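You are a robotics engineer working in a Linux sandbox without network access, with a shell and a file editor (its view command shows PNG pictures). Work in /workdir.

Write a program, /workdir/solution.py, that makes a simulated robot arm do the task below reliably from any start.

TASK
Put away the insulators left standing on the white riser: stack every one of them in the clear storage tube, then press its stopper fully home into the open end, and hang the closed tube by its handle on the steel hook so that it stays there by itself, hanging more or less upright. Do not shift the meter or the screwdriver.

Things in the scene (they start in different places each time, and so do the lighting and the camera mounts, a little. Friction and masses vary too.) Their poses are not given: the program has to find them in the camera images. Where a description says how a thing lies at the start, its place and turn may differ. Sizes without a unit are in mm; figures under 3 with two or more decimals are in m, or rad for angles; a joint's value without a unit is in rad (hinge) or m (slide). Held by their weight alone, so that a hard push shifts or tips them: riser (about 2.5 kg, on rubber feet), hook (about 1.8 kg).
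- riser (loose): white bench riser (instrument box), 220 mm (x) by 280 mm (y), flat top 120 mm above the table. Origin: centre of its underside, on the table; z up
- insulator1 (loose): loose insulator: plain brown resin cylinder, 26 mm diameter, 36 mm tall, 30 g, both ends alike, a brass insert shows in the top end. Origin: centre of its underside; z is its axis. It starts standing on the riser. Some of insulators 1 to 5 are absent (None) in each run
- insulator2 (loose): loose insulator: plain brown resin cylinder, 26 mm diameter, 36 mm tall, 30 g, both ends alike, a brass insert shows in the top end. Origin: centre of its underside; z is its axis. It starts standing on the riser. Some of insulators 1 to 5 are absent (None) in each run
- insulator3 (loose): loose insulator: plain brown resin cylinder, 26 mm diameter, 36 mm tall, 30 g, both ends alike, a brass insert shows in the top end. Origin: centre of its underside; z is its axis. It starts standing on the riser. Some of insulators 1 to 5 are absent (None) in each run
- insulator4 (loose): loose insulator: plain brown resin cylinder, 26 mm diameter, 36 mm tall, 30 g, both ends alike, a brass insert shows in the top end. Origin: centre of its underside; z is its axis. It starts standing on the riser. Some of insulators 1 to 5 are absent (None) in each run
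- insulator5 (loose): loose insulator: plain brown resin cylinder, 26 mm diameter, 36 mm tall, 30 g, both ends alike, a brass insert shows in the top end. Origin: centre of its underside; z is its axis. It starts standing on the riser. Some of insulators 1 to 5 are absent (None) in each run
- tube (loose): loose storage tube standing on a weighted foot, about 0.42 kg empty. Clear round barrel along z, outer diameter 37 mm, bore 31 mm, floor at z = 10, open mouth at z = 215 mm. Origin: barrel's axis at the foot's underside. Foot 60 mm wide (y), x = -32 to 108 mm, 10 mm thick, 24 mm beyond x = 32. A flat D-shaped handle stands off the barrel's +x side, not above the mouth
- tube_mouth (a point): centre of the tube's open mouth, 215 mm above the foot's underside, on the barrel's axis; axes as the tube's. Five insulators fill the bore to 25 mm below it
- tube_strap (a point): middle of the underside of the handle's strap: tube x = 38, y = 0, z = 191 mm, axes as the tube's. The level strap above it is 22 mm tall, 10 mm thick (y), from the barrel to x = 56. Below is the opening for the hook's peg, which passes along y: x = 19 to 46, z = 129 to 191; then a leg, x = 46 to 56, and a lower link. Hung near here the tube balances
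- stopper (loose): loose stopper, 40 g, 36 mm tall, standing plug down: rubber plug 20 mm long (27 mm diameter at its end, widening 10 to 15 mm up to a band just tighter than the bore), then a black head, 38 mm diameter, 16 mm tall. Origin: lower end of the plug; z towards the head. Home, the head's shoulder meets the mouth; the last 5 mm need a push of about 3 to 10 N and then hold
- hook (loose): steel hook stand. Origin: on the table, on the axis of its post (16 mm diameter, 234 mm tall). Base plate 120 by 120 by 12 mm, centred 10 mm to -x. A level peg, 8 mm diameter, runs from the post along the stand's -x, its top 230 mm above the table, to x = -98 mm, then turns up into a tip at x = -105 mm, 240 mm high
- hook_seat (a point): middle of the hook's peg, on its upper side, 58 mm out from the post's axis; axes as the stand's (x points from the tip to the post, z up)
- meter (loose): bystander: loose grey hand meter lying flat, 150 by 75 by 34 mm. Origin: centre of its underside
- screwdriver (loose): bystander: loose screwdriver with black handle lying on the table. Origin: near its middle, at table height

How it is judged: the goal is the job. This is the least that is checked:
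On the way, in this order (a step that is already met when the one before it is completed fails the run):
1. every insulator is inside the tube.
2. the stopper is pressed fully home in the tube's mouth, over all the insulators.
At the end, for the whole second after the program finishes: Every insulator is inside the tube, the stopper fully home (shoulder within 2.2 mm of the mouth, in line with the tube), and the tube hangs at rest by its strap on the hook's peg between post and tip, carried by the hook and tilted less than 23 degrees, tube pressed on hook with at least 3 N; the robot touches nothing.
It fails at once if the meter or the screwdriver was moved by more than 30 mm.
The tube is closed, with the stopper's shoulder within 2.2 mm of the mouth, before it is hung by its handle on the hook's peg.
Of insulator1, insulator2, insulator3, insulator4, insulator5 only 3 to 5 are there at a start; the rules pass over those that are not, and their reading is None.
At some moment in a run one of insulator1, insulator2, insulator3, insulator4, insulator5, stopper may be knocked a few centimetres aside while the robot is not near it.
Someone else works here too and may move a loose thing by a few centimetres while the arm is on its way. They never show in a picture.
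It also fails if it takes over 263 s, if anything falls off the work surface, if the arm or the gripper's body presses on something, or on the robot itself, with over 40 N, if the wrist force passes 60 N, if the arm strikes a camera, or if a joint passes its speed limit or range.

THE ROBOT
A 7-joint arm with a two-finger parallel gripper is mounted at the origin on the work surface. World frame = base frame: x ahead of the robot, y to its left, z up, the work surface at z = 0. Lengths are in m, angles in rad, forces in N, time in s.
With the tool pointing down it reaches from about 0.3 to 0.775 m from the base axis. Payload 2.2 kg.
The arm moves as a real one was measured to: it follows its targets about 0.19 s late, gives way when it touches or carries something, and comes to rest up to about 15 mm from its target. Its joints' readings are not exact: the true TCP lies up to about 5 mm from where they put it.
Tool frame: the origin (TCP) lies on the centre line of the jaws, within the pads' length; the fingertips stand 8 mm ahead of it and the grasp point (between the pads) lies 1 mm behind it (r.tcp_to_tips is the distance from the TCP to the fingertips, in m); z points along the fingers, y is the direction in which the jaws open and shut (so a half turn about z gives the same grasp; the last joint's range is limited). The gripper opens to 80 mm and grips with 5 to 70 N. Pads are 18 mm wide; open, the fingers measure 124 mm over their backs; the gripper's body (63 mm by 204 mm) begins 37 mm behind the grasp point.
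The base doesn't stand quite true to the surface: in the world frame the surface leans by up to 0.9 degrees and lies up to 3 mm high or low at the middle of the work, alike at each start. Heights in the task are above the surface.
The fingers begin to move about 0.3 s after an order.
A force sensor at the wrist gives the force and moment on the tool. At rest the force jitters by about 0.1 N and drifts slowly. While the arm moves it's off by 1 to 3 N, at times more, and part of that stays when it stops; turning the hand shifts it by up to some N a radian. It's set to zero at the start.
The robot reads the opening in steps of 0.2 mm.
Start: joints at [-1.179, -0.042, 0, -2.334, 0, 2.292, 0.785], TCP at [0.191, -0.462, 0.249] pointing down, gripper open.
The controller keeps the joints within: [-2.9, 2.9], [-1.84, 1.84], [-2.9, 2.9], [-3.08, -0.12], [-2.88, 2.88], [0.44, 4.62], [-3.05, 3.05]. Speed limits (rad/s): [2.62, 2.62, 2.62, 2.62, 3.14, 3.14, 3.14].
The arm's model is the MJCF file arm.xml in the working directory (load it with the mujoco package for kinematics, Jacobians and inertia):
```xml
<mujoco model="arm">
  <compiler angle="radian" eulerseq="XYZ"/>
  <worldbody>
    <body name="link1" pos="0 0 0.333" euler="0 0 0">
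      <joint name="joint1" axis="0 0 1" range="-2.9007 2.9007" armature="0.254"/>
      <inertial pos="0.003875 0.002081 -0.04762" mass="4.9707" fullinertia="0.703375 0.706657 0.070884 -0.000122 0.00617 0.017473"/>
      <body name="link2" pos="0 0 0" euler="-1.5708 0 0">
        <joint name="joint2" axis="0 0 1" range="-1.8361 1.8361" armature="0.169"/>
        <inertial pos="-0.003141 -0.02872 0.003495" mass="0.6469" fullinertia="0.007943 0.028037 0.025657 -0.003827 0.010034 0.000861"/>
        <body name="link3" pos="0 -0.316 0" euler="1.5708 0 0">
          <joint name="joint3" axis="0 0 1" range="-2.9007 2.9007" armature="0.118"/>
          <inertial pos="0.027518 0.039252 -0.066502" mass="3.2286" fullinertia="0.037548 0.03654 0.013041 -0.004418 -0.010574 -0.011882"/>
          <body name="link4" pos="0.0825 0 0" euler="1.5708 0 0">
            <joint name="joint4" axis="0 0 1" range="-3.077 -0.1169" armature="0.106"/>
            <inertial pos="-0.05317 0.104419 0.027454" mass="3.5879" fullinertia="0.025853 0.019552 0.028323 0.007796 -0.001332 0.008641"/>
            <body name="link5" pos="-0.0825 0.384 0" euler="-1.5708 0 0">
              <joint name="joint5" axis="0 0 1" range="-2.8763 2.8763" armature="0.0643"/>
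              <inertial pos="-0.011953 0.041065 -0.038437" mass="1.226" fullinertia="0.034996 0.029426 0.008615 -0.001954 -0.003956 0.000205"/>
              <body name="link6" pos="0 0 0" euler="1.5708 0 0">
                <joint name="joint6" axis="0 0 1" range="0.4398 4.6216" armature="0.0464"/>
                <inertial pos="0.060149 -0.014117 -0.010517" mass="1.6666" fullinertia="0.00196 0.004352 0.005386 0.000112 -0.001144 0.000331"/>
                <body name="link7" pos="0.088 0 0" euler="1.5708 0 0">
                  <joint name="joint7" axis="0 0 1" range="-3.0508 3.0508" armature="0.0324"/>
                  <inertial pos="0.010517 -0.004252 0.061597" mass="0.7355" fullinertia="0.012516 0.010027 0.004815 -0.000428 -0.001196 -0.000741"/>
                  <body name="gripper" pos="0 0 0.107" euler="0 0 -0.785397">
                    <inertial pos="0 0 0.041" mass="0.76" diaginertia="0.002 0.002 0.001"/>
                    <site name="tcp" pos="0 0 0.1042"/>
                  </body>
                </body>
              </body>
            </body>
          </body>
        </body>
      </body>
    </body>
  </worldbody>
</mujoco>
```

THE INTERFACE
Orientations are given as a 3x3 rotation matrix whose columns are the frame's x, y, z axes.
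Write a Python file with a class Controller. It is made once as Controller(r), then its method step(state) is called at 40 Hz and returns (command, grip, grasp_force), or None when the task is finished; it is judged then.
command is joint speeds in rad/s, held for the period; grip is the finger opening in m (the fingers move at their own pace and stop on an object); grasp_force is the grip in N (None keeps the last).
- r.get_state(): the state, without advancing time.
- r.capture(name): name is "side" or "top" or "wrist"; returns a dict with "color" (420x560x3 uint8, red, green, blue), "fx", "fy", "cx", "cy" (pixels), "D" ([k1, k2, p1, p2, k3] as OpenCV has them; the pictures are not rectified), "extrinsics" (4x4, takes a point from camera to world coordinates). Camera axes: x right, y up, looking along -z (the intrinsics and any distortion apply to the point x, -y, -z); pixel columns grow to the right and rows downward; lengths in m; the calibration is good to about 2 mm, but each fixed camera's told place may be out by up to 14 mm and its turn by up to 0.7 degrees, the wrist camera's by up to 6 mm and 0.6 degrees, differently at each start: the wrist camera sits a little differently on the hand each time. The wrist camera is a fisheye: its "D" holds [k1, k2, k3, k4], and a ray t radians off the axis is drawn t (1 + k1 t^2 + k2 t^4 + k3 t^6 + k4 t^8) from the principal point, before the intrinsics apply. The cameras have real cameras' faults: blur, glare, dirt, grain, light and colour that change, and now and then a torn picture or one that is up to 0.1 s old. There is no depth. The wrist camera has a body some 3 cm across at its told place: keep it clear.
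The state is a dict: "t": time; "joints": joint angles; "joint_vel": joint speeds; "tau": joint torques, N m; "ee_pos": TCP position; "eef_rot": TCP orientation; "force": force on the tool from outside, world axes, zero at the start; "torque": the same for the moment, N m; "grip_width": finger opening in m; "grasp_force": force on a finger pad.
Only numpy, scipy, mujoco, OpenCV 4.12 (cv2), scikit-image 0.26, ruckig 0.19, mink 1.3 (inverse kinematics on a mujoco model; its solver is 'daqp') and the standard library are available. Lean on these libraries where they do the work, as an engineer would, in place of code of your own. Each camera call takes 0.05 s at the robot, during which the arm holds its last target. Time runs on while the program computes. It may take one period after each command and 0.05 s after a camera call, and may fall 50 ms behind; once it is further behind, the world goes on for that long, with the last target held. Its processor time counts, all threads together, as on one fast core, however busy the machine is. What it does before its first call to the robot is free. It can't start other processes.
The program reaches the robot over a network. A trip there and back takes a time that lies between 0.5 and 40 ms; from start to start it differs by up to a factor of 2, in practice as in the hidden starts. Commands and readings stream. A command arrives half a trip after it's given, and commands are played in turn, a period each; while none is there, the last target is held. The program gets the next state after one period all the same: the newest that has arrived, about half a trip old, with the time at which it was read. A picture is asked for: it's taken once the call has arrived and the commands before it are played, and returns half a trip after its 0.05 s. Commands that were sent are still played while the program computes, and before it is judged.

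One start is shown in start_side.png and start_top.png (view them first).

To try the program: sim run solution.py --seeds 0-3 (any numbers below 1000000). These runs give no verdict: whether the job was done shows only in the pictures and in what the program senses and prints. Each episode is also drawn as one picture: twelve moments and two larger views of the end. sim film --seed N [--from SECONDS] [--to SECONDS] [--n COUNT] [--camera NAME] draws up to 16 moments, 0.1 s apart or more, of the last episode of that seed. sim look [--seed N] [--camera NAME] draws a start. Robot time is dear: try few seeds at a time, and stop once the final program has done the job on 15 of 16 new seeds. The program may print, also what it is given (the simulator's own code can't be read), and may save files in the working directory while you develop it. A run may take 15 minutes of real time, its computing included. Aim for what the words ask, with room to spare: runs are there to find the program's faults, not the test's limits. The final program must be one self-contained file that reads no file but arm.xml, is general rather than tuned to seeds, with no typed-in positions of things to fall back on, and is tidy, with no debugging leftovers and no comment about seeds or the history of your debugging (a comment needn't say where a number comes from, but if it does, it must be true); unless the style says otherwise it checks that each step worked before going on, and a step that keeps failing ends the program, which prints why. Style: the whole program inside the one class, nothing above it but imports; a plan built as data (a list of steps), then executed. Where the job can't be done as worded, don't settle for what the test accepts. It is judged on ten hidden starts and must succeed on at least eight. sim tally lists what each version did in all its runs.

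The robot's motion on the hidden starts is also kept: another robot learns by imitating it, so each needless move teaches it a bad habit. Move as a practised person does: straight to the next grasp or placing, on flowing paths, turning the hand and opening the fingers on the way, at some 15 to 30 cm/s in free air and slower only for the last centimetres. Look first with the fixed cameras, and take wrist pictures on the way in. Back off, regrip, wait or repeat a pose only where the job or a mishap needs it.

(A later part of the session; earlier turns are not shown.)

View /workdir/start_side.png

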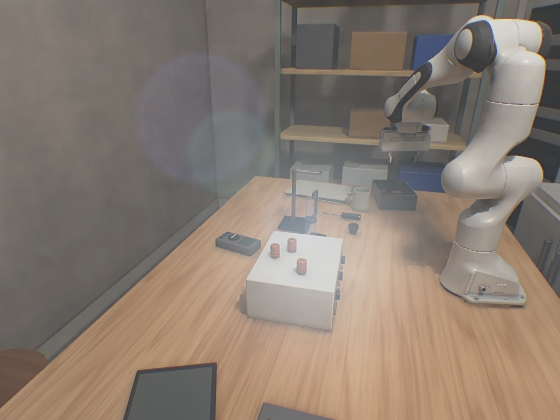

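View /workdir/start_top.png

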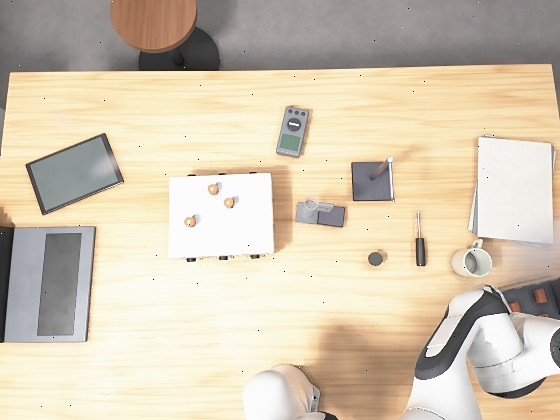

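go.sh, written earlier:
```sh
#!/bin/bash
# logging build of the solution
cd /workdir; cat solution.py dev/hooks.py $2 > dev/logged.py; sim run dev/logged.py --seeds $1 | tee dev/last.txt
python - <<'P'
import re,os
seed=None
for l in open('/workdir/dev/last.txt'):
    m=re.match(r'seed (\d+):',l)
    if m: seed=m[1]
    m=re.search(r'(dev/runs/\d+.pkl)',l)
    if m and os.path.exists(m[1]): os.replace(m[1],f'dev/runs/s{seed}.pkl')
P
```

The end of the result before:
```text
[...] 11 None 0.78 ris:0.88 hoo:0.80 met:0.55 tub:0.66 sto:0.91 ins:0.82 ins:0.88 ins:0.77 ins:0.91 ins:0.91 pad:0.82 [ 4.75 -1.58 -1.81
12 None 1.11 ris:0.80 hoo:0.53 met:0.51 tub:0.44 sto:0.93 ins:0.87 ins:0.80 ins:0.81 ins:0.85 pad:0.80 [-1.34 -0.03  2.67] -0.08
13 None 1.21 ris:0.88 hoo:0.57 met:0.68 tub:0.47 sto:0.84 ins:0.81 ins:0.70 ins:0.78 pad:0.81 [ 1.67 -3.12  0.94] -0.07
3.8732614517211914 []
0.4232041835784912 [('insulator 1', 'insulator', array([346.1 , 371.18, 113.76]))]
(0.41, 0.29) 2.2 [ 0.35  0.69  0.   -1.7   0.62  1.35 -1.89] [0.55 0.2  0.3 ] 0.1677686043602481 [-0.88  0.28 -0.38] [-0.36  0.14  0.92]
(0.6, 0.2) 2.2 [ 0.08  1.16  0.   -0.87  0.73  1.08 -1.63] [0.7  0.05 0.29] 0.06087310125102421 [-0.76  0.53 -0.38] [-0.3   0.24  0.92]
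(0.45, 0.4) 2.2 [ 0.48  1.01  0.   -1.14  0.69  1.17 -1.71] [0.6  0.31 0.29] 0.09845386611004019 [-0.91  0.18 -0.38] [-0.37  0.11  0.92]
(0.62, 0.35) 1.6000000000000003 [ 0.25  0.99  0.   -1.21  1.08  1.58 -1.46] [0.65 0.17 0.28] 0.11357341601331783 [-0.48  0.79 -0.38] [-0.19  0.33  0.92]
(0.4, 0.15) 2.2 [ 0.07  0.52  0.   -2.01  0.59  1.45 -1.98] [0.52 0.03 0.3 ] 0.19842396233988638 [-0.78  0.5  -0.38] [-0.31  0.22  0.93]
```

```bash
cd /workdir && wc solution.py && sed -n 1,520p solution.py
```

```bash
cd /workdir && sed -n 520,1020p solution.py
```

```bash
cd /workdir && sed -n '1020,$p' solution.py
```

```bash
cd /workdir && ls . dev dev/runs; cat dev/go.sh dev/hooks.py dev/sum.py dev/ev.py dev/t2.py dev/edit.py; sim tally
```

```text
 1540  9743 82683 solution.py
import itertools
import time
from collections import Counter, deque
from types import SimpleNamespace

import cv2
import mujoco
import numpy as np
from scipy.spatial.transform import Rotation


class Controller:
    """Fills the tube with the insulators, closes it and hangs it on the hook.

    Seeing: outlines of solid models are matched to edges in the pictures. One Kalman filter holds
    the things' places together with the errors of the cameras, joint readings and table plane.
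    Moving: the hand's path is a sum of overlapping smooth strokes, in the coordinates
    (x, y, z, lean about x, lean about y, yaw), followed by a servo that offsets lag and friction.
    Doing: the plan is a list of steps. Each is a generator that yields once per control period
    and returns None if it worked, or else what went wrong.
    """

    # Sizes of the things, m.
    RISER_TOP = 0.120
    PLUG = 0.020
    MOUTH = 0.215
    STRAP = np.array([0.038, 0.0, 0.191])
    OPENING_X = 0.0325              # middle of the handle's opening
    SEAT = np.array([-0.058, 0.0, 0.230])
    TIP_X = -0.105
    TUBE_WEIGHT = 5.6               # N, filled and closed

    # The plainest face of each thing from above: its size, middle along x, height, the mix of red,
    # green and blue in which it is brighter than the table, and the turns that leave it the same.
    FACES = {
        "riser": SimpleNamespace(size=(0.22, 0.28), middle=0.0, height=0.12, shade=(-0.5, 0, 1), ways=1),
        "hook": SimpleNamespace(size=(0.12, 0.12), middle=-0.01, height=0.012, shade=(-1, 0, 0.4), ways=4),
        "meter": SimpleNamespace(size=(0.15, 0.075), middle=0.0, height=0.025, shade=(-1, 0.3, 0.5), ways=1),
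        "tube": SimpleNamespace(size=(0.14, 0.06), middle=0.038, height=0.018, shade=(-1, 0, 0.4), ways=2),
        "stopper": SimpleNamespace(size=(0.038, 0.038), middle=0.0, height=0.03, shade=(-1, 0, 0.2), ways=1),
    }

    # Grasps: height of the TCP above the thing's origin, opening on the way in, width held, grip.
    GRASPS = {
        "insulator": SimpleNamespace(height=0.029, opening=0.046, width=0.026, force=20.0),
        "lying insulator": SimpleNamespace(height=0.013, opening=0.056, width=0.026, force=30.0),
        "stopper": SimpleNamespace(height=0.032, opening=0.056, width=0.038, force=50.0),
        "closed tube": SimpleNamespace(height=0.204, opening=0.050, width=0.010, force=60.0),
    }
    PIECES = ("insulator", "lying insulator", "stopper")
    ROUND = ("insulator", "stopper")
    GATE = 0.014                    # gap at which the last picture before a grasp or entry is taken
    TIPPING = 1.2                   # tilt of the hand at which a lying insulator settles on its end
    SPEED = 0.27
    TURN_SPEED = 1.4
    TRIES = 4

    # The arm's response, fitted to logged motion: delay, joint and flange impedance, friction.
    DT = 0.025
    DELAY = 0.11
    FINGER_DELAY = 0.3
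    JOINT_STIFFNESS = np.diag([40.0, 30, 50, 25, 35, 25, 10])
    JOINT_DAMPING = np.diag([4.5, 6.3, 5, 5.4, 3, 2.4, 1.2])
    FLANGE_STIFFNESS = np.repeat([400.0, 15.0], 3)
    FLANGE_DAMPING = np.repeat([37.0, 2.0], 3)
    FRICTION = np.array([0.87, 1.15, 0.76, 0.75, 0.83, 0.76, 0.32])
    SAG = 1.9                       # N of the hand's weight that the arm leaves uncarried
    USED = [0, 1, 3, 4, 5, 6]       # joint 3 stays put, which fixes the elbow

    # The filter's state. Each thing adds (x, y, yaw, height above the table).
    MOUNT = np.arange(0, 6)         # wrist camera on the hand: shift, turn
    TOP = np.arange(6, 12)          # top camera: shift, turn
    JOINTS = np.arange(12, 19)      # true minus read joint angles
    PLANE = np.arange(19, 22)       # table: height, slope along x, slope along y
    SWELL = np.arange(22, 23)       # pixels by which outlines look too large
    HELD = np.arange(23, 26)        # origin of the held piece in the tool frame
    SHAKE = np.arange(26, 33)       # one picture's own pose error, and its age
    CELL = 0.005                    # grid on which the top picture is searched
    MIDDLE = 0.55                   # x at which the table's height is counted

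    # ------------------------------------------------------------------ plan and execution

    def __init__(self, r):
        cv2.setNumThreads(1)
        self.r = r
        self.model = mujoco.MjModel.from_xml_path("arm.xml")
        self.data = mujoco.MjData(self.model)
        self.shapes = self.make_shapes()
        self.x = np.zeros(33)
        self.P = np.diag(np.r_[[0.003] * 3, [0.005] * 3, [0.008] * 3, [0.006] * 3,
                               [0.003] * 4, [0.012] * 3, 0.003, 0.012, 0.012, 0.3, [0.001] * 10] ** 2)
        self.things = {}
        self.numbers = itertools.count(1)
        self.expected = self.stacked = 0    # insulators seen at the start, and put in so far
        self.held = None                    # kind of the thing between the fingers
        self.held_turn = np.eye(3)          # its axes in the tool frame
        self.hung = None                    # pose in which the tube was let go
        self.mount = None                   # the wrist camera's told pose in the tool frame
        self.clutter = np.zeros((0, 2))

        self.state = r.get_state()
        self.history = deque([self.state], maxlen=12)
        heading = self.state["eef_rot"][:, 0]
        self.origin = np.r_[self.state["ee_pos"], 0, 0, np.arctan2(heading[1], heading[0])]
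        self.strokes = []
        self.q_path = self.state["joints"].copy()
        self.q_sent = self.state["joints"].copy()
        self.friction = np.zeros(7)
        self.trim = np.zeros(7)
        self.lift = self.lift_goal = 0.0    # upward force added to the hand, N
        self.touching = False               # in contact: height errors are left alone
        self.lead = 0.0
        self.grip, self.grip_force = 0.08, 20.0
        self.tick = time.process_time()

        self.plan = [(self.survey,)]
        self.job = self.execute()

    def make_plan(self):
        return self.filling_steps() + [
            (self.check_riser,),
            (self.pick, "stopper"),
            (self.press_stopper,),
            (self.take_tube,),
            (self.hang_tube,),
            (self.check_hanging,),
        ]

    def filling_steps(self):
        """Steps for each known insulator: first those that a knock would most easily send overboard."""
        R, p = self.pose("riser")

        def urgency(name):
            margin = np.array(self.FACES["riser"].size) / 2 - np.abs((self.pose(name)[1] - p) @ R)[:2]
            return self.things[name].kind == "lying insulator", margin.min()

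        steps = []
        for name in sorted(self.insulators(), key=urgency):
            if self.things[name].kind == "lying insulator":
                steps += [(self.pick, name), (self.stand_up, name)]
            steps += [(self.pick, name), (self.drop_in, name)]
        return steps

    def execute(self):
        """Runs the plan. A step that fails is tried again, after any steps it has put before it."""
        failures = Counter()
        while self.plan:
            step = self.plan.pop(0)
            action, *args = step
            label, rest = " ".join([action.__name__, *args]), len(self.plan)
            try:
                problem = yield from action(*args)
            except RuntimeError as beyond_repair:
                problem, failures[label] = str(beyond_repair), self.TRIES
            if problem is None:
                continue
            failures[label] += 1
            if failures[label] >= self.TRIES:
                print(f"Giving up at '{label}': {problem}.")
                self.brake()
                yield from self.until(self.end_time())
                return
            print(f"{self.now:.1f} s, '{label}': {problem}; trying again.")
            self.plan.insert(len(self.plan) - rest, step)
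        print(f"Done after {self.now:.1f} s: {self.stacked} insulators in the closed tube, which hangs on the hook.")

    def step(self, state):
        self.tick = time.process_time()
        self.state = state
        self.history.append(state)
        if next(self.job, "finished") == "finished":
            return None
        return self.servo(), self.grip, self.grip_force

    @property
    def now(self):
        return self.state["t"]

    def until(self, t):
        while self.now < t:
            yield

    def breathe(self):
        """Lets a command go out when this period's computing time is used up."""
        if time.process_time() - self.tick > 0.014:
            yield

    # ------------------------------------------------------------------ steps

    def survey(self):
        """Finds everything with the top camera, and the wrist camera's place from the pads."""
        self.things.clear()
        top = self.photo("top")
        for name in self.FACES:
            if not self.find(top, name) and name != "meter":
                return f"cannot find the {name}"
        self.find_insulators(top)
        self.find_clutter(top)
        self.expected = len(self.insulators())
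        if not self.expected:
            return "no insulator is seen on the riser"
        if not self.see_pads((yield from self.snap()), search=True):
            return "the wrist camera does not show the fingers"
        self.plan += self.make_plan()

    def pick(self, name):
        """Takes an insulator or the stopper from above."""
        if name not in self.things:
            return None
        kind = self.things[name].kind
        grasp = self.GRASPS[kind]
        rise = self.shapes[kind].cloud[:, 2].max() - grasp.height + self.r.tcp_to_tips + self.GATE
        behind = [-0.008 * (kind == "lying insulator"), 0, 0]      # leaves its future foot sticking out
        yaw = yield from self.pick_yaw(name, grasp)
        self.grip = grasp.opening

        def target(height=0.0):
            return self.hand_over(name, [0, 0, grasp.height + height], yaw, behind)

        problem = yield from self.approach(name, lambda: target(rise), 0.004, onward=rise)
        if problem:
            return problem
        down = self.stroke_to(target(), 0.07)
        if (yield from self.guard(down + self.DELAY - self.FINGER_DELAY, 5.0)):
            yield from self.back_off(rise + 0.02)
            return "the fingers met something on the way down"
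        if not (yield from self.close_fingers(grasp)):
            yield from self.back_off(rise + 0.02)
            return "the fingers did not close on it"

        picture = yield from self.snap()
        R, p = self.hand()
        x, _, z = (self.pose(name)[1] - p) @ R
        self.reset(self.HELD, [x, 0, z], [0.0012, 0.0002, 0.001])
        self.held, self.held_turn = kind, np.diag([1.0, -1, -1])
        del self.things[name]
        self.see_pads(picture)
        self.see_held(picture)

    def drop_in(self, name):
        """Lowers the held insulator into the mouth as far as the fingers allow and lets go."""
        if self.held != "insulator":
            return None
        yaw = self.drop_yaw(self.goal()[5])
        problem = yield from self.approach("tube", lambda: self.piece_over_mouth(self.GATE, yaw), 0.002)
        if not self.still_held():
            print(f"{self.now:.1f} s: {name} has slipped from the fingers.")
            return None
        depth = self.x[self.HELD][2] - self.r.tcp_to_tips - 0.004
        problem = problem or (yield from self.enter_mouth(depth, yaw))
        if problem:
            return problem
        self.grip = self.GRASPS["insulator"].opening
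        yield from self.until(self.now + 0.1)
        yield from self.see((yield from self.snap("top")), ["riser", *self.insulators(), "stopper"])
        yield from self.open_fingers(self.grip)
        self.stacked += 1
        self.loosen("tube", 0.001)
        yield from self.look(["tube", "hook", "stopper"])

    def stand_up(self, name):
        """Sets the lying insulator in the fingers down on its end, in the middle of the riser."""
        if self.held != "lying insulator":
            return None
        yaw = self.tipping_yaw()
        end = self.x[self.HELD] + [-0.018, 0, -0.013]
        height = self.RISER_TOP + 0.013 * np.cos(self.TIPPING)
        yield from self.until((yield from self.swing_to(self.hand_over("riser", [0, 0, height + 0.07], yaw))) - 0.2)
        yield from self.until(self.stroke_to(self.hand_over("riser", [0, 0, height + 0.02], yaw, end, self.TIPPING), 0.1))
        down = self.stroke_to(self.hand_over("riser", [0, 0, height], yaw, end, self.TIPPING), 0.04)
        yield from self.guard(down, 2.5)
        yield from self.open_fingers(0.05)
        yield from self.until(self.now + 0.3)
        yield from self.until(self.stroke([0, 0, 0.05, 0, 0, 0], 0.15) - 0.15)
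        yield from self.until(self.stroke_to(self.hand_over("riser", [0, 0, self.RISER_TOP + 0.1], yaw), 0.1))
        self.add_thing(name, "insulator", *self.pose("riser")[1][:2], 0.0, self.RISER_TOP)
        yield from self.look([name], name)

    def check_riser(self):
        """Makes sure that no insulator is still out; any that is goes into the plan."""
        if not self.insulators():
            top = self.photo("top")
            yield from self.see(top, ["riser"], "riser")
            self.find_insulators(top)
        if self.stacked + len(self.insulators()) < self.expected:
            yield from self.hunt()
        if self.insulators():
            self.plan[:0] = self.filling_steps()
            return "an insulator is still out"
        if self.stacked < self.expected:
            return "an insulator is lost"

    def press_stopper(self):
        """Enters the plug and pushes it home, the jaws already turned to suit the handle."""
        yaw = self.square_yaw(self.yaw_of("tube"), "tube")
        self.loosen("tube", 0.0005)
        problem = yield from self.approach("tube", lambda: self.piece_over_mouth(self.GATE, yaw), 0.0015)
        if not self.still_held():
            yield from self.find_stopper()
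            self.plan.insert(0, (self.pick, "stopper"))
            return "the stopper has slipped from the fingers"
        unloaded = self.force()
        problem = problem or (yield from self.enter_mouth(self.PLUG, yaw))
        if problem:
            return problem

        yield from self.until(self.end_time() - 0.1)
        self.touching = True
        for push in (20.0, 30.0, 38.0):
            self.lift_goal = -push
            deadline, firm = self.now + 1.5, 0
            while firm < 5 and self.now < deadline:
                resting = abs(self.twist()[2]) < 0.002
                firm = firm + 1 if resting and (self.force() - unloaded)[2] > 0.75 * push else 0
                yield
            proud = self.gap() + self.PLUG
            if firm >= 5 and proud < 0.002:
                break
        self.lift_goal = 0.0
        if firm < 5 or proud > 0.003:
            raise RuntimeError(f"the stopper stays {proud * 1000:.1f} mm proud under {push:.0f} N")
        yield from self.open_fingers(self.GRASPS["closed tube"].opening)
        self.touching = False
        self.things["tube"].kind = "closed tube"

    def take_tube(self):
        """Slides the open fingers from the stopper to the strap and grips it."""
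        grasp = self.GRASPS["closed tube"]
        yaw = self.square_yaw(self.yaw_of("tube"), "tube", facing=False)
        target = self.hand_over("tube", [self.STRAP[0], 0, grasp.height], yaw)
        across = self.stroke_to(np.r_[target[:2], self.goal()[2], target[3:]], 0.12)
        down = self.stroke_to(target, 0.08, across - 0.3)
        bumped = yield from self.guard(down + self.DELAY - self.FINGER_DELAY - 0.1, 7.0)
        if bumped or not (yield from self.close_fingers(grasp)):
            yield from self.back_off(0.05)
            self.loosen("tube", 0.005)
            yield from self.look(["tube"], "tube")
            return "the fingers did not close on the strap"
        (R, p), (R_tube, p_tube) = self.hand(), self.pose("tube")
        side = np.sign(R[:, 0] @ R_tube[:, 0])
        x, _, z = (p_tube - p) @ R
        self.reset(self.HELD, [x, 0, z], [0.001] * 3)
        self.held, self.held_turn = "closed tube", np.diag([side, -side, -1.0])
        del self.things["tube"]

    def hang_tube(self):
        """Threads the handle over the tip, sets the strap down on the peg and lets go."""
        self.lift_goal = self.TUBE_WEIGHT
        yaw = self.square_yaw(self.yaw_of("hook") + np.pi / 2, "hook", facing=False)
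        entry, clear = self.TIP_X - 0.045, 0.028

        def target(along, height, contact=self.OPENING_X):
            """Hand pose with the strap's underside, at tube x = contact, over the peg's line."""
            point = self.held_turn @ [contact, 0, self.STRAP[2]] + self.x[self.HELD]
            square = yaw + (self.yaw_of("hook") - yaw) % np.pi - np.pi / 2
            return self.hand_over("hook", [along, 0, self.SEAT[2] + height], square, point)

        def withdraw(reason):
            yield from self.until(self.stroke_to(target(entry - 0.01, clear), 0.1))
            self.loosen("hook", 0.005)
            return reason

        problem = yield from self.approach("hook", lambda: target(entry, clear), 0.005, lane=self.pose("hook")[0][:, 0])
        if not self.still_held():
            raise RuntimeError("the tube has slipped from the fingers")
        if problem:
            return problem
        along = self.stroke_to(target(self.SEAT[0], clear), 0.12)
        if (yield from self.guard(along - 0.3, 3.5)):
            return (yield from withdraw("the handle met the hook"))

        carrying = self.force(8)
        down = self.stroke_to(target(self.SEAT[0], 0.0, self.STRAP[0]), 0.05)
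        yield from self.until(down - 0.1)
        self.touching = True
        borne = 0
        while borne < 4 and self.now < down + 2.0:
            self.lift_goal = -1.0 if self.now < down + 0.5 else -4.0
            borne = borne + 1 if (self.force() - carrying)[2] > 0.6 * self.TUBE_WEIGHT else 0
            yield
        if borne < 4 or abs(self.state["ee_pos"][2] - self.goal()[2]) > 0.007:
            self.touching, self.lift_goal = False, self.TUBE_WEIGHT
            yield from self.until(self.stroke([0, 0, clear, 0, 0, 0], 0.08))
            return (yield from withdraw("the peg does not take the tube's weight"))

        self.hung = self.held_pose(*self.hand())
        self.lift_goal = 0.0
        yield from self.open_fingers(0.034)
        self.touching = False
        self.stroke([0, 0, 0.06, 0, 0, 0], 0.15)

    def check_hanging(self):
        """Sees that the tube has stayed upright on the peg, and waits while its stopper sways."""
        yield from self.until(self.end_time() + self.DELAY)
        picture = yield from self.snap()
        R, p = self.hung
        tube = self.align(picture, self.shapes["closed tube"], R, p, [0.003] * 3 + [0.08] * 3,
                          self.solids(picture), p + R @ self.STRAP)
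        if not self.convincing(tube, "tube") or tube.R[2, 2] < np.cos(0.25):
            return "the tube is not seen hanging upright"
        head = tube.p + tube.R[:, 2] * (self.MOUTH - self.PLUG)
        places, deadline = deque(maxlen=6), self.now + 6.0
        while self.now < deadline:
            match = self.align(picture, self.shapes["head"], tube.R, head, [0.003] * 2 + [1e-4] * 4, self.solids(picture))
            if match:
                places.append(match.p[:2])
            if len(places) == places.maxlen and np.ptp(places, axis=0).max() < 0.0006:
                return None
            picture = yield from self.snap()
        return "the tube still swings"

    # ------------------------------------------------------------------ parts of steps

    def approach(self, name, target, tolerance, onward=0.0, lane=None):
        """Swings to target(), correcting it from wrist pictures of the named thing on the way.

        Returns as the hand is arriving, so that the next stroke flows on from this one.
        onward is how far the hand will then go straight down, which must stay clear too.
        """
        end = yield from self.swing_to(target(), lane)
        planned = {n: self.pose(n)[1] for n in self.things}
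        early = [t for t in np.arange(end - 0.7, self.now + 0.45, -0.75)]
        last_looks = unseen = 0
        while last_looks < 6 and unseen < 3:
            unsure = name == "tube" and not self.things[name].pinned
            moment = early.pop() if early else end - (0.05 if unsure else 0.2)
            if (yield from self.guard(moment, 12.0)):
                yield from self.back_off(0.03)
                return "the hand met something on the way"
            near = end - self.now < 0.3
            others = [n for n in self.things if n not in (name, "meter")
                      and (np.linalg.norm((planned[n] - planned[name])[:2]) < 0.11 if near else n in self.FACES)]
            names = sorted([name, *others], key=lambda n: (n != "riser" or name in self.FACES, n != name))
            seen = yield from self.look(names, name, until=0.0 if near else end - 0.35)
            change = np.linalg.norm((target() - self.goal())[:2])
            shifted = any(np.linalg.norm(self.pose(n)[1] - p) > 0.006 for n, p in planned.items())
            if shifted and not self.still_clear(name, target(), onward):
                self.brake()
                return "the way is no longer clear"
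            end = max(end, self.stroke_to(target(), 0.12))
            if near and name in seen and change < tolerance and (name != "tube" or self.things[name].pinned):
                return None
            if near:
                end = max(end, self.now + 0.2)
                last_looks, unseen = last_looks + 1, unseen + (name not in seen)
        if name in seen:
            return f"the {name} does not hold still"
        yield from self.look_again(name)
        return f"the {name} is not where it was"

    def look_again(self, name):
        """Rises for a wider view and searches afresh for a thing."""
        yield from self.back_off(0.07)
        picture = yield from self.snap()
        self.things[name].confirmed = False
        if name not in (yield from self.see(picture, ["riser", name], name)) and name in self.insulators():
            del self.things[name]
            self.find_insulators(picture)
        elif name == "stopper" and not self.things[name].confirmed:
            yield from self.find_stopper()

    def find_stopper(self):
        yield from self.stand_back()
        self.things.pop("stopper", None)
        if not self.find(self.photo("top"), "stopper"):
            raise RuntimeError("the stopper is not seen standing anywhere")

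    def hunt(self):
        """Seeks an insulator that has fallen over or off the riser, and views it from above."""
        self.find_insulators(self.photo("top"), fallen=True)
        R, p = self.pose("riser")
        sides = [p + R @ side for side in ([0.17, 0, 0], [-0.17, 0, 0], [0, 0.2, 0], [0, -0.2, 0])]
        sides.sort(key=lambda side: np.linalg.norm(side - self.goal()[:3]))
        for _ in range(6):
            suspects = self.insulators()
            if not suspects and not sides:
                return
            spot = self.pose(suspects[0])[1] if suspects else sides.pop(0)
            outward = np.arctan2(spot[1], spot[0])
            reach = np.clip(np.linalg.norm(spot[:2]) - self.mount[0, 3], 0.28, 0.72)
            view = np.r_[reach * np.cos(outward), reach * np.sin(outward), 0.19, 0, 0, outward]
            if self.clearance(view[None], self.hand_boxes(self.grip), self.obstacles()) < 0.02:
                view[2] = 0.28
            yield from self.until((yield from self.swing_to(view)))
            picture = yield from self.snap()
            for name in suspects:
                del self.things[name]
            self.find_insulators(picture, fallen=True)
            if suspects and self.insulators():
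                return

    def stand_back(self):
        """Draws the hand in towards the base, out of the top camera's way."""
        target = self.goal()
        target[:3] = np.r_[0.33 * target[:2] / np.linalg.norm(target[:2]), 0.33]
        yield from self.until((yield from self.swing_to(target)) + self.DELAY)

    def enter_mouth(self, depth, yaw):
        """Starts the held piece down to the given depth and returns once it is past the rim."""
        down = self.stroke_to(self.piece_over_mouth(-depth, yaw), 0.055)
        bumped = yield from self.guard(down + 0.3, 2.5, lambda: self.gap() < -0.007)
        if not bumped and self.gap() < -0.007:
            return None
        self.brake()
        self.feel_rim()
        self.loosen("tube", 0.003)
        self.P[self.HELD, self.HELD] += np.square([0.0015, 0.0002, 0.001])
        yield from self.back_off(self.GATE + 0.01)
        self.see_held((yield from self.snap()))
        return "the piece met the rim"

    def feel_rim(self):
        """Corrects the filter's heights from the held piece standing on the rim."""
        gap = self.gap()
        if abs(gap) < 0.006:
            row = np.zeros(len(self.x))
            row[[self.things["tube"].index[3], self.PLANE[0], self.HELD[2]]] = 1.0
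            row[self.JOINTS] = -self.kinematics(self.state["joints"])[2][2]
            gain = self.P @ row / (row @ self.P @ row + 0.0007 ** 2)
            self.x += gain * gap
```

```text
            self.x += gain * gap
            self.P -= np.outer(gain, row @ self.P)

    def still_held(self):
        if abs(self.state["grip_width"] - self.GRASPS[self.held].width) > 0.005:
            self.held = None
        return self.held is not None

    def close_fingers(self, grasp):
        """Closes the jaws. If they do not stop at the grasp's width, opens again and returns False."""
        self.grip, self.grip_force = 0.0, grasp.force
        start = self.now
        while self.now < start + 2.0:
            yield
            widths = [s["grip_width"] for s in list(self.history)[-3:]]
            if np.ptp(widths) < 0.0005 and widths[-1] < grasp.opening - 0.004:
                break
        if abs(self.state["grip_width"] - grasp.width) < 0.003:
            return True
        self.grip = grasp.opening
        yield from self.until(self.now + self.FINGER_DELAY + 0.4)
        return False

    def open_fingers(self, opening):
        """Opens the jaws and returns as soon as they are clear of what they held."""
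        self.grip = opening
        clear, deadline = self.GRASPS[self.held].width + 0.005, self.now + 2.0
        while self.state["grip_width"] < clear:
            if self.now > deadline:
                raise RuntimeError("the fingers do not open")
            yield
        self.held = None

    def guard(self, t, limit, done=lambda: False):
        """Waits until time t or done(). Stops and returns True if the hand is pushed off its path."""
        free = self.force()
        while self.now < t and not done():
            push = self.force(2) - free
            due = self.origin + self.travel(self.strokes, np.array([self.now - self.DELAY]))[0]
            if np.linalg.norm(push) > limit and (self.state["ee_pos"] - due[:3]) @ push > 0.0022 * np.linalg.norm(push):
                self.brake()
                return True
            yield
        return False

    def back_off(self, height):
        """Goes straight up from where the hand really is."""
        self.brake()
        rise = self.state["ee_pos"][2] + height - self.goal()[2]
        yield from self.until(self.stroke([0, 0, rise, 0, 0, 0], 0.15) + self.DELAY)

    def force(self, count=4):
        return np.mean([s["force"] for s in list(self.history)[-count:]], axis=0)

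    def gap(self):
        """Height of the held piece's lower end above the tube's mouth."""
        R, p = self.pose("tube")
        return (self.held_pose(*self.hand())[1] - p) @ R[:, 2] - self.MOUTH

    # ------------------------------------------------------------------ hand poses and paths

    def hand_over(self, name, point, yaw, tool_point=(0, 0, 0), tilt=0.0):
        """Path coordinates that truly put tool_point at a point of a thing.

        The hand is square to the table, or tilted so that the fingers point along yaw.
        """
        R, p = self.pose(name)
        _, slope_x, slope_y = self.x[self.PLANE]
        true = np.r_[0, 0, 0, slope_y + tilt * np.sin(yaw), -slope_x - tilt * np.cos(yaw), yaw]
        true[:3] = p + R @ point - self.attitude(true) @ tool_point
        R, p, _ = self.kinematics(self.joints_for(true) - self.x[self.JOINTS])
        axis = np.cross([0, 0, -1], R[:, 2])
        lean = axis / np.sinc(np.arccos(np.clip(-R[2, 2], -1, 1)) / np.pi)
        heading = (self.rotation(-lean) @ R)[:, 0]
        return np.r_[p, lean[:2], yaw + (np.arctan2(heading[1], heading[0]) - yaw + np.pi) % (2 * np.pi) - np.pi]

    def piece_over_mouth(self, gap, yaw):
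        return self.hand_over("tube", [0, 0, self.MOUTH + gap], yaw, self.x[self.HELD])

    def yaws_in_range(self, yaws, name):
        """Those of the yaws that the last joint reaches with ease at the named thing."""
        p = self.pose(name)[1]
        last_joint = np.arctan2(p[1], p[0]) - yaws + np.pi / 4
        return yaws[np.abs(last_joint) < 2.7]

    def square_yaw(self, yaw, name, facing=True):
        """The handiest of yaw and its half turns; facing favours yaw itself."""
        yaws = self.yaws_in_range(yaw + np.pi * np.arange(-3, 4), name)
        return yaws[np.argmin(np.abs(yaws - self.goal()[5]) + 0.6 * facing * (np.cos(yaws - yaw) < 0))]

    def drop_yaw(self, yaw):
        """The nearest yaw at which the held piece does not hide the handle from the camera."""
        yaws = self.yaws_in_range(yaw + np.arange(-60, 61) * 0.05, "tube")
        yaws = yaws[np.cos(yaws - self.yaw_of("tube")) > np.cos(2.0)]
        return yaws[np.argmin(np.abs(yaws - yaw))]

    def tipping_yaw(self):
        """The yaw at which the hand tilts over the riser with most room for its joints and body."""
        p, limits = self.pose("riser")[1], self.model.jnt_range
        outward, points = np.arctan2(p[1], p[0]), self.obstacles("riser")
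        margins = {}
        for yaw in self.yaws_in_range(outward + np.array([-1.9, -1.6, 1.6, 1.9, 2.2]), "riser"):
            pose = self.hand_over("riser", [0, 0, self.RISER_TOP + 0.03], yaw, tilt=self.TIPPING)
            q = self.joints_for(pose)
            margins[yaw] = min((q - limits[:, 0]).min(), (limits[:, 1] - q).min(),
                               5 * self.clearance(pose[None], self.hand_boxes(0.05), points))
        return max(margins, key=margins.get)

    def pick_yaw(self, name, grasp):
        """The yaw that leaves room for the hand and needs little turning before and after."""
        kind, start = self.things[name].kind, self.goal()[5]
        p = self.pose(name)[1] + [0, 0, grasp.height]
        points = self.obstacles(name)
        points = points[np.linalg.norm(points[:, :2] - p[:2], axis=1) < 0.16]
        boxes = self.hand_boxes(grasp.opening)
        near = self.clutter - p[:2]
        near = near[np.linalg.norm(near, axis=1) > 0.03] if kind == "stopper" else near[:0]

        def askew(yaw, other):
            return abs((yaw - self.yaw_of(other) + np.pi / 2) % np.pi - np.pi / 2)

        costs = {}
        for yaw in self.yaws_in_range(start + np.arange(-36, 37) * 0.15, name):
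            if kind == "lying insulator":
                onward = 15 * askew(yaw, name) + 100 * (askew(yaw, name) > 0.45)
            else:
                onward = askew(yaw, "tube") if kind == "stopper" else abs(self.drop_yaw(yaw) - yaw)
            column = np.array([np.r_[p + [0, 0, h], 0, 0, yaw] for h in np.arange(0, 0.2, 0.03)])
            room = self.clearance(column, boxes, points)
            x, y = np.abs(near @ [[np.cos(yaw), -np.sin(yaw)], [np.sin(yaw), np.cos(yaw)]]).T
            over_clutter = 1.5 * np.any((x < 0.025) & (y < 0.06)) + 0.7 * np.any((x < 0.04) & (y < 0.12))
            costs[yaw] = (abs(yaw - start) + onward + over_clutter
                          + 100 * max(0, 0.025 - room) + 1000 * max(0, 0.01 - room))
            yield from self.breathe()
        return min(costs, key=costs.get)

    def hand_boxes(self, opening):
        """(centre, half size) in the tool frame of the hand, wrist, camera and what is held."""
        y = opening / 2 * 1000
        boxes = [(0, 0, -72, 32, 102, 34), (0, 0, -160, 50, 50, 56), (69, 13, -83, 22, 22, 22)]
        for side in (1, -1):
            boxes += [(0, side * (y + 7), -1, 10, 7, 9), (0, side * (y + 14), -24, 11, 10, 14)]
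        boxes = np.array(boxes) / 1000
        if self.held:
            R, p = self.held_pose(np.eye(3), np.zeros(3))
            own = self.shapes[self.held].boxes
            boxes = np.vstack([boxes, np.c_[own[:, :3] @ R.T + p, own[:, 3:]]])
        return boxes

    def obstacles(self, skip=None):
        """Points on the edges of all things."""
        clouds = []
        for name, thing in self.things.items():
            if name != skip:
                R, p = self.pose(name)
                clouds.append(self.shapes[thing.kind].cloud @ R.T + p)
        return np.vstack(clouds)

    @staticmethod
    def distances(path, boxes, points, sideways=1.0):
        """For each pose of the path, the least distance between the hand's boxes and the points.

        Level distances are scaled by sideways: places are less sure than heights.
        """
        if len(points) == 0:
            return np.ones(len(path))
        turns = (Rotation.from_rotvec(path[:, 3:] * [1, 1, 0]) * Rotation.from_rotvec(path[:, 3:] * [0, 0, 1])).as_matrix()
        local = (points[None] - path[:, None, :3]) @ (turns * [1, -1, -1])
        local = np.ascontiguousarray(local.transpose(2, 0, 1), np.float32)
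        squares = [sum((scale * np.maximum(np.abs(local[k] - box[k]) - box[3 + k], 0)) ** 2
                       for k, scale in enumerate((sideways, sideways, 1.0))).min(1)
                   for box in boxes.astype(np.float32)]
        return np.sqrt(np.min(squares, axis=0))

    def clearance(self, path, boxes, points):
        return self.distances(path, boxes, points).min()

    def shortfall(self, path, boxes, points):
        """By how much a path passes too close to something. Near its ends it may be closer."""
        room = self.distances(path, boxes, points, 0.55)
        wanted = 0.022
        for end in (0, -1):
            away = np.linalg.norm(path[:, :3] - path[end, :3], axis=1)
            wanted = np.minimum(wanted, 0.7 * room[end] + 0.2 * np.maximum(0, away - 0.03))
        return np.max((wanted - room) * (1 + 2 * (room < 0.004)))

    def swing_to(self, target, lane=None):
        """Starts the quickest clear arc to the target and returns the time at which it ends."""
        start = self.goal()
        delta = target - start
        if np.linalg.norm(delta[:2]) < 0.012 and abs(delta[5]) < 0.1:
            return self.stroke_to(target, 0.15)
        boxes = self.hand_boxes(self.grip or self.state["grip_width"])
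        points = self.obstacles()
        points = points[self.near_line(points, start, target)]
        best = np.inf
        for _, end, strokes in sorted(self.arcs(delta, lane), key=lambda arc: arc[0]):
            path = start + self.travel(strokes, np.linspace(0, end, int(end / 0.07) + 2))
            lack = self.shortfall(path, boxes, points)
            if lack < best - 0.0005:
                best, chosen = lack, strokes
            if lack <= 0.0005:
                break
            yield from self.breathe()
        for stroke in chosen:
            stroke.start += self.now
        self.strokes += chosen
        return self.end_time()

    def arcs(self, delta, lane):
        """Ways to overlap strokes up, across and down, as (cost, duration, strokes).

        With a lane, the direction in which the hand will go on, the way across may curve into it.
        """
        level = delta * [1, 1, 0, 1, 1, 1]
        heights = (0.015 if lane is None else 0.0, 0.035, 0.065, 0.1, 0.15, 0.21, 0.27)
        for over, wait, late, bend in itertools.product(heights, (0.2, 0.4, 0.65, 1.0), (0.25, 0.5, 0.75, 1.0),
                                                        (0.0,) if lane is None else (0.0, 0.25, 0.5, 0.8)):
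            rise = max(delta[2], 0) + over
            if rise == delta[2] and late > 0.25:
                continue
            up = self.make_stroke([0, 0, rise, 0, 0, 0], 0.75 * self.SPEED, 0.0)
            across = [self.make_stroke(level, self.SPEED, wait * up.span)]
            if bend:
                along = np.r_[lane[:2] * (level[:2] @ lane[:2]), np.zeros(4)]
                parts = [level - along, along][::1 if along[:2] @ lane[:2] > 0 else -1]
                across = [self.make_stroke(part, 0.85 * self.SPEED, wait * up.span) for part in parts]
                across[1].start += max(bend * across[0].span, across[0].span - (1 - bend) * across[1].span)
            arrival = across[-1].start + across[-1].span
            down = self.make_stroke([0, 0, delta[2] - rise, 0, 0, 0], 0.75 * self.SPEED, 0.0)
            down.start = max(arrival - (1 - late) * down.span, 0.75 * up.span)
            end = max(arrival, down.start + down.span)
            yield end + 3.0 * over, end, [up, *across, down]

    @staticmethod
    def near_line(points, a, b):
        line = (b - a)[:2]
        offset = points[:, :2] - a[:2]
        along = np.clip(offset @ line / (line @ line + 1e-9), 0, 1)
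        return np.linalg.norm(offset - along[:, None] * line, axis=1) < 0.2

    def still_clear(self, name, target, onward):
        """Whether the rest of the path stays clear when it is bent towards a new target."""
        strokes = self.strokes + [self.make_stroke(target - self.goal(), 0.12, self.now)]
        end = max(s.start + s.span for s in strokes)
        path = self.origin + self.travel(strokes, np.arange(self.now, end + 0.07, 0.07))
        boxes = self.hand_boxes(self.grip or self.state["grip_width"])
        descent = target - np.outer([0.5, 1.0], [0, 0, onward, 0, 0, 0])
        return min(self.clearance(path, boxes, self.obstacles()),
                   self.clearance(descent, boxes, self.obstacles(name))) > 0.005

    # ------------------------------------------------------------------ strokes

    def make_stroke(self, delta, speed, start):
        """A displacement made at up to the given speed, with cosine ramps at both ends."""
        delta = np.asarray(delta, float)
        length = np.linalg.norm(delta[:3])
        turn = np.hypot(delta[5], 1.7 * np.linalg.norm(delta[3:5]))
        cruise = max(length / speed, turn / self.TURN_SPEED)
        ramp = np.clip(max(np.sqrt(length / 0.65), np.sqrt(turn / 4.0)), 0.15, 0.42)
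        if speed < 0.1 and turn < 0.1:
            ramp = min(ramp, 0.2)
        return SimpleNamespace(delta=delta, start=start, ramp=ramp, span=ramp + max(cruise, ramp))

    def stroke(self, delta, speed, start=-np.inf):
        """Adds a stroke to the path and returns the time at which it ends."""
        stroke = self.make_stroke(delta, speed, max(start, self.now))
        self.strokes.append(stroke)
        return stroke.start + stroke.span

    def stroke_to(self, target, speed, start=-np.inf):
        return self.stroke(target - self.goal(), speed, start)

    @staticmethod
    def travel(strokes, times):
        """Sum of the strokes' displacements at the given times."""
        total = np.zeros((len(times), 6))
        for s in strokes:
            t = np.clip(times - s.start, 0, s.span)
            ends = np.minimum([t, s.span - t], s.ramp)
            ends = (ends - s.ramp / np.pi * np.sin(np.pi * ends / s.ramp)) / 2
            done = ends[0] + np.clip(t - s.ramp, 0, s.span - 2 * s.ramp) + s.ramp / 2 - ends[1]
            total += np.outer(done / (s.span - s.ramp), s.delta)
        return total

    def goal(self):
        return self.origin + sum(s.delta for s in self.strokes)

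    def end_time(self):
        return max([self.now] + [s.start + s.span for s in self.strokes])

    def brake(self):
        """Replaces the path by a smooth stop."""
        before, here = self.origin + self.travel(self.strokes, self.now + np.array([-0.01, 0]))
        velocity = (here - before) / 0.01
        ramp = np.clip(np.linalg.norm(velocity[:3]) / 0.8, 0.08, 0.35)
        self.origin = here - velocity * ramp / 2
        self.strokes = [SimpleNamespace(delta=velocity * ramp, start=self.now - ramp, ramp=ramp, span=2 * ramp)]

    # ------------------------------------------------------------------ arm

    @staticmethod
    def rotation(vector):
        return cv2.Rodrigues(np.asarray(vector, float))[0]

    @staticmethod
    def rotation_vector(R):
        return cv2.Rodrigues(R)[0].ravel()

    def attitude(self, pose):
        c, s = np.cos(pose[5]), np.sin(pose[5])
        return self.rotation([pose[3], pose[4], 0]) @ np.array([[c, s, 0], [s, -c, 0], [0, 0, -1]])

    def pose_error(self, pose, R, p):
        return np.r_[pose[:3] - p, self.rotation_vector(self.attitude(pose) @ R.T)]

    def kinematics(self, q):
        """The TCP's rotation, position and Jacobian."""
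        self.data.qpos[:] = q
        mujoco.mj_kinematics(self.model, self.data)
        mujoco.mj_comPos(self.model, self.data)
        J = np.zeros((6, 7))
        mujoco.mj_jacSite(self.model, self.data, J[:3], J[3:], 0)
        return self.data.site_xmat[0].reshape(3, 3).copy(), self.data.site_xpos[0].copy(), J

    def solve(self, pose, q, rounds):
        q = q.copy()
        for _ in range(rounds):
            R, p, J = self.kinematics(q)
            change = np.linalg.solve(J[:, self.USED], self.pose_error(pose, R, p))
            q[self.USED] += change / max(1.0, np.abs(change).max() / 0.5)
        return q

    def joints_for(self, pose):
        """Joint angles for a pose, reached by leaning over from the upright hand."""
        outward = np.arctan2(pose[1], pose[0])
        q = np.array([outward, 0.2, 0, -2.1, 0, 2.3, outward - pose[5] + np.pi / 4])
        for share in np.linspace(0, 1, 2 + int(np.linalg.norm(pose[3:5]) / 0.3)):
            q = self.solve(pose * [1, 1, 1, share, share, 1], q, 4)
        return q

    def hand(self):
        """The tool frame as it truly stands."""
        return self.kinematics(self.state["joints"] + self.x[self.JOINTS])[:2]

    def twist(self):
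        """The TCP's speed and rate of turn over the last few readings."""
        past = self.history[max(-3, -len(self.history))]
        speeds = (self.state["joints"] - past["joints"]) / max(self.now - past["t"], self.DT)
        return self.kinematics(self.state["joints"])[2] @ speeds

    def servo(self):
        """Joint speeds that place the arm's spring-like target so that the hand follows the path."""
        for stroke in [s for s in self.strokes if s.start + s.span < self.now - 0.3]:
            self.origin = self.origin + stroke.delta
            self.strokes = [s for s in self.strokes if s is not stroke]
        h, t = 0.03, self.now + self.lead
        self.lead = 0.0
        due, *near = self.origin + self.travel(self.strokes, np.array([self.now - self.DELAY, t - h, t, t + h]))
        before, self.q_path, after = (self.solve(pose, self.q_path, 2) for pose in near)
        speed, acceleration = (after - before) / (2 * h), (after - 2 * self.q_path + before) / h ** 2

        J = self.kinematics(self.q_path)[2]
        mujoco.mj_forward(self.model, self.data)
        inertial, flange = np.zeros(7), np.zeros((6, 7))
        mujoco.mj_mulM(self.model, self.data, inertial, acceleration)
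        mujoco.mj_jacBody(self.model, self.data, flange[:3], flange[3:], self.model.body("gripper").id)
        stiffness = self.JOINT_STIFFNESS + flange.T * self.FLANGE_STIFFNESS @ flange
        damping = self.JOINT_DAMPING + flange.T * self.FLANGE_DAMPING @ flange

        miss = self.pose_error(due, self.state["eef_rot"], self.state["ee_pos"])
        miss[:3] = np.clip(miss[:3], -0.008, 0.008)
        miss[2] *= not self.touching
        miss[3:] -= np.clip(miss[3:], -0.004, 0.004)
        error = np.zeros(7)
        error[self.USED] = np.linalg.solve(J[:, self.USED], miss)
        urge = np.tanh((speed + 4.0 * error) / 0.004)
        self.friction += 0.55 * np.abs(urge) * (0.9 * self.FRICTION * np.sign(urge) - self.friction)
        slow = 1 / (1 + (np.linalg.norm(J[:3] @ speed) / 0.05) ** 2)
        self.trim = np.clip(self.trim + 1.2 * slow * self.DT * stiffness @ error, -4.0, 4.0)
        self.lift += np.clip(0.3 * (self.lift_goal - self.lift), -1.5, 1.5)
        torque = (inertial + damping @ speed + self.friction + self.trim + 0.3 * stiffness @ error
                  + J[2] * (self.SAG + self.lift))

        limits = self.model.jnt_range
        target = np.clip(self.q_path + np.linalg.solve(stiffness, torque), limits[:, 0] + 0.02, limits[:, 1] - 0.02)
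        command = (target - self.q_sent) / self.DT
        command /= max(1.0, np.abs(command).max() / 2.0)
        self.q_sent += command * self.DT
        return command

    # ------------------------------------------------------------------ models of the things

    def make_shapes(self):
        """Solid models, in mm. The collar's and the pads' sizes were measured in wrist pictures."""
        box, rod = self.box, self.rod
        tube = [box(-32, 32, -30, 30, 0, 10, 7), box(32, 108, -30, 30, 0, 24, 7),
                box(18.5, 55.7, -4.8, 4.8, 191, 212.8), box(46, 55.7, -4.8, 4.8, 119, 191, 5),
                box(19, 46, -4.8, 4.8, 119, 129, 5), rod((0, 0, 119), (0, 0, 129), 20.3, solid=False)]
        barrel = rod((0, 0, 10), (0, 0, 212), 17.5, shown=False)
        parts = {
            "tube": tube + [barrel],
            "closed tube": tube + [barrel, rod((0, 0, 215), (0, 0, 231), 19)],
            "hook": [box(-70, 50, -60, 60, 0, 12, 8), rod((0, 0, 12), (0, 0, 234), 8, 10),
                     rod((-8, 0, 226), (-98, 0, 226), 4), rod((-98, 0, 226), (-105, 0, 238), 4, shown=False)],
            "riser": [box(-110, 110, -140, 140, 4, 120, 15)],
            "meter": [box(-74, 74, -36.5, 36.5, 2, 31, 8)],
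            "insulator": [rod((0, 0, 0), (0, 0, 36), 13)],
            "lying insulator": [rod((-18, 0, 13), (18, 0, 13), 13)],
            "stopper": [rod((0, 0, 20), (0, 0, 36), 19), rod((0, 0, 0), (0, 0, 10), 13.5),
                        rod((0, 0, 14), (0, 0, 20), 15.5, shown=False)],
            "head": [rod((0, 0, 20), (0, 0, 36), 19)],
            "link": [box(-70, 70, -70, 70, -70, 70, 500)],
            "body": [box(-35, 95, -110, 110, -110, 0, 500)],
            "palm": [box(-15, 15, -104, 104, -130, -37, 500)],
            "finger": [box(-10, 10, 0, 15, -10, 8, 500), box(-11, 11, 7, 27, -40, -10, 500)],
        }
        shapes = {kind: self.make_shape(prisms) for kind, prisms in parts.items()}
        # The mouth's rim shows as a thin pale ring: rows with no second face normal.
        angle = np.arange(36) * np.pi / 18
        out, along = np.c_[np.cos(angle), np.sin(angle), 0 * angle], np.c_[-np.sin(angle), np.cos(angle), 0 * angle]
        rim = np.c_[0.0169 * out + [0, 0, self.MOUTH], 0.003 * along, out, 0 * out]
        shapes["tube"].edges = np.vstack([shapes["tube"].edges, rim])
        return shapes

    @staticmethod
    def box(x0, x1, y0, y1, z0, z1, spacing=4):
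        corners = np.array([[x0, y0], [x1, y0], [x1, y1], [x0, y1]], float)
        return SimpleNamespace(corners=corners, height=z1 - z0, R=np.eye(3), p=np.array([0.0, 0, z0]),
                               spacing=spacing, solid=True, shown=True)

    @staticmethod
    def rod(a, b, radius, spacing=4, solid=True, shown=True):
        axis = np.subtract(b, a)
        angle = np.linspace(0, 2 * np.pi, 24 if radius > 10 else 12, endpoint=False)
        radius *= 2 / (1 + np.cos(angle[1] / 2))
        return SimpleNamespace(corners=radius * np.c_[np.cos(angle), np.sin(angle)], height=np.linalg.norm(axis),
                               R=Rotation.align_vectors([axis], [[0, 0, 1]])[0].as_matrix(), p=np.array(a, float),
                               spacing=spacing, solid=solid, shown=shown)

    @staticmethod
    def make_shape(prisms):
        """Edge samples (point, step, two face normals), solids, boxes and a point cloud, in m."""
        edges, solids, boxes, cloud = [], [], [], []
        up = np.array([0.0, 0, 1])
        for prism in prisms:
            low = np.c_[prism.corners, np.zeros(len(prism.corners))]
            high, side = low + prism.height * up, np.roll(low, -1, axis=0) - low
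            normal = np.cross(side, up) / np.linalg.norm(side, axis=1)[:, None]
            for i in range(len(low)):
                for a, run, other in ((low[i], side[i], -up), (high[i], side[i], up),
                                      (low[i], prism.height * up, normal[i - 1])):
                    count = max(1, round(np.linalg.norm(run) / prism.spacing))
                    points = ((a + np.outer(np.arange(count) + 0.5, run / count)) @ prism.R.T + prism.p) / 1000
                    cloud.append(points)
                    if prism.shown:
                        rest = np.r_[prism.R @ run / count / 1000, prism.R @ normal[i], prism.R @ other]
                        edges.append(np.c_[points, np.tile(rest, (count, 1))])
            if prism.solid:
                faces = np.vstack([normal, up, -up]) @ prism.R.T
                solids.append((faces, (np.r_[(normal * low).sum(1), prism.height, 0] + faces @ prism.p) / 1000))
            corners = (np.vstack([low, high]) @ prism.R.T + prism.p) / 1000
            boxes.append(np.r_[corners.max(0) + corners.min(0), np.ptp(corners, axis=0)] / 2)
        cloud = np.vstack(cloud)[::-1]
        cloud = cloud[np.unique(np.floor(cloud / [0.014, 0.014, 0.022]), axis=0, return_index=True)[1]]
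        return SimpleNamespace(edges=np.vstack(edges), solids=solids, boxes=np.array(boxes), cloud=cloud)

    # ------------------------------------------------------------------ the filter

    def add_thing(self, name, kind, x, y, yaw, support=0.0):
        index = len(self.x) + np.arange(4)
        self.x, self.P = np.pad(self.x, (0, 4)), np.pad(self.P, (0, 4))
        self.things[name] = SimpleNamespace(kind=kind, index=index, confirmed=False, pinned=False)
        self.reset(index, [x, y, yaw, support], [0.03, 0.03, 1e-3 if kind in self.ROUND else 0.2, 0.0006])

    def insulators(self):
        return [name for name, thing in self.things.items() if thing.kind.endswith("insulator")]

    def reset(self, index, mean, sigma):
        self.x[index] = mean
        self.P[index], self.P[:, index] = 0.0, 0.0
        self.P[index, index] = np.square(sigma)

    def loosen(self, name, sigma):
        """Allows for a thing having been nudged."""
        index = self.things[name].index[:3]
        self.things[name].pinned = False
        self.P[index, index] += np.square([sigma, sigma, 10 * sigma])

    def yaw_of(self, name):
        return self.x[self.things[name].index[2]]

    def stand(self, x, y, yaw, support=0.0):
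        """Rotation and origin of a thing that stands at x, y, at a height above the table."""
        height, slope_x, slope_y = self.x[self.PLANE]
        z = height + slope_x * (x - self.MIDDLE) + slope_y * y + support
        return self.rotation([slope_y, -slope_x, 0]) @ self.rotation([0, 0, yaw]), np.array([x, y, z])

    def pose(self, name):
        return self.stand(*self.x[self.things[name].index])
```

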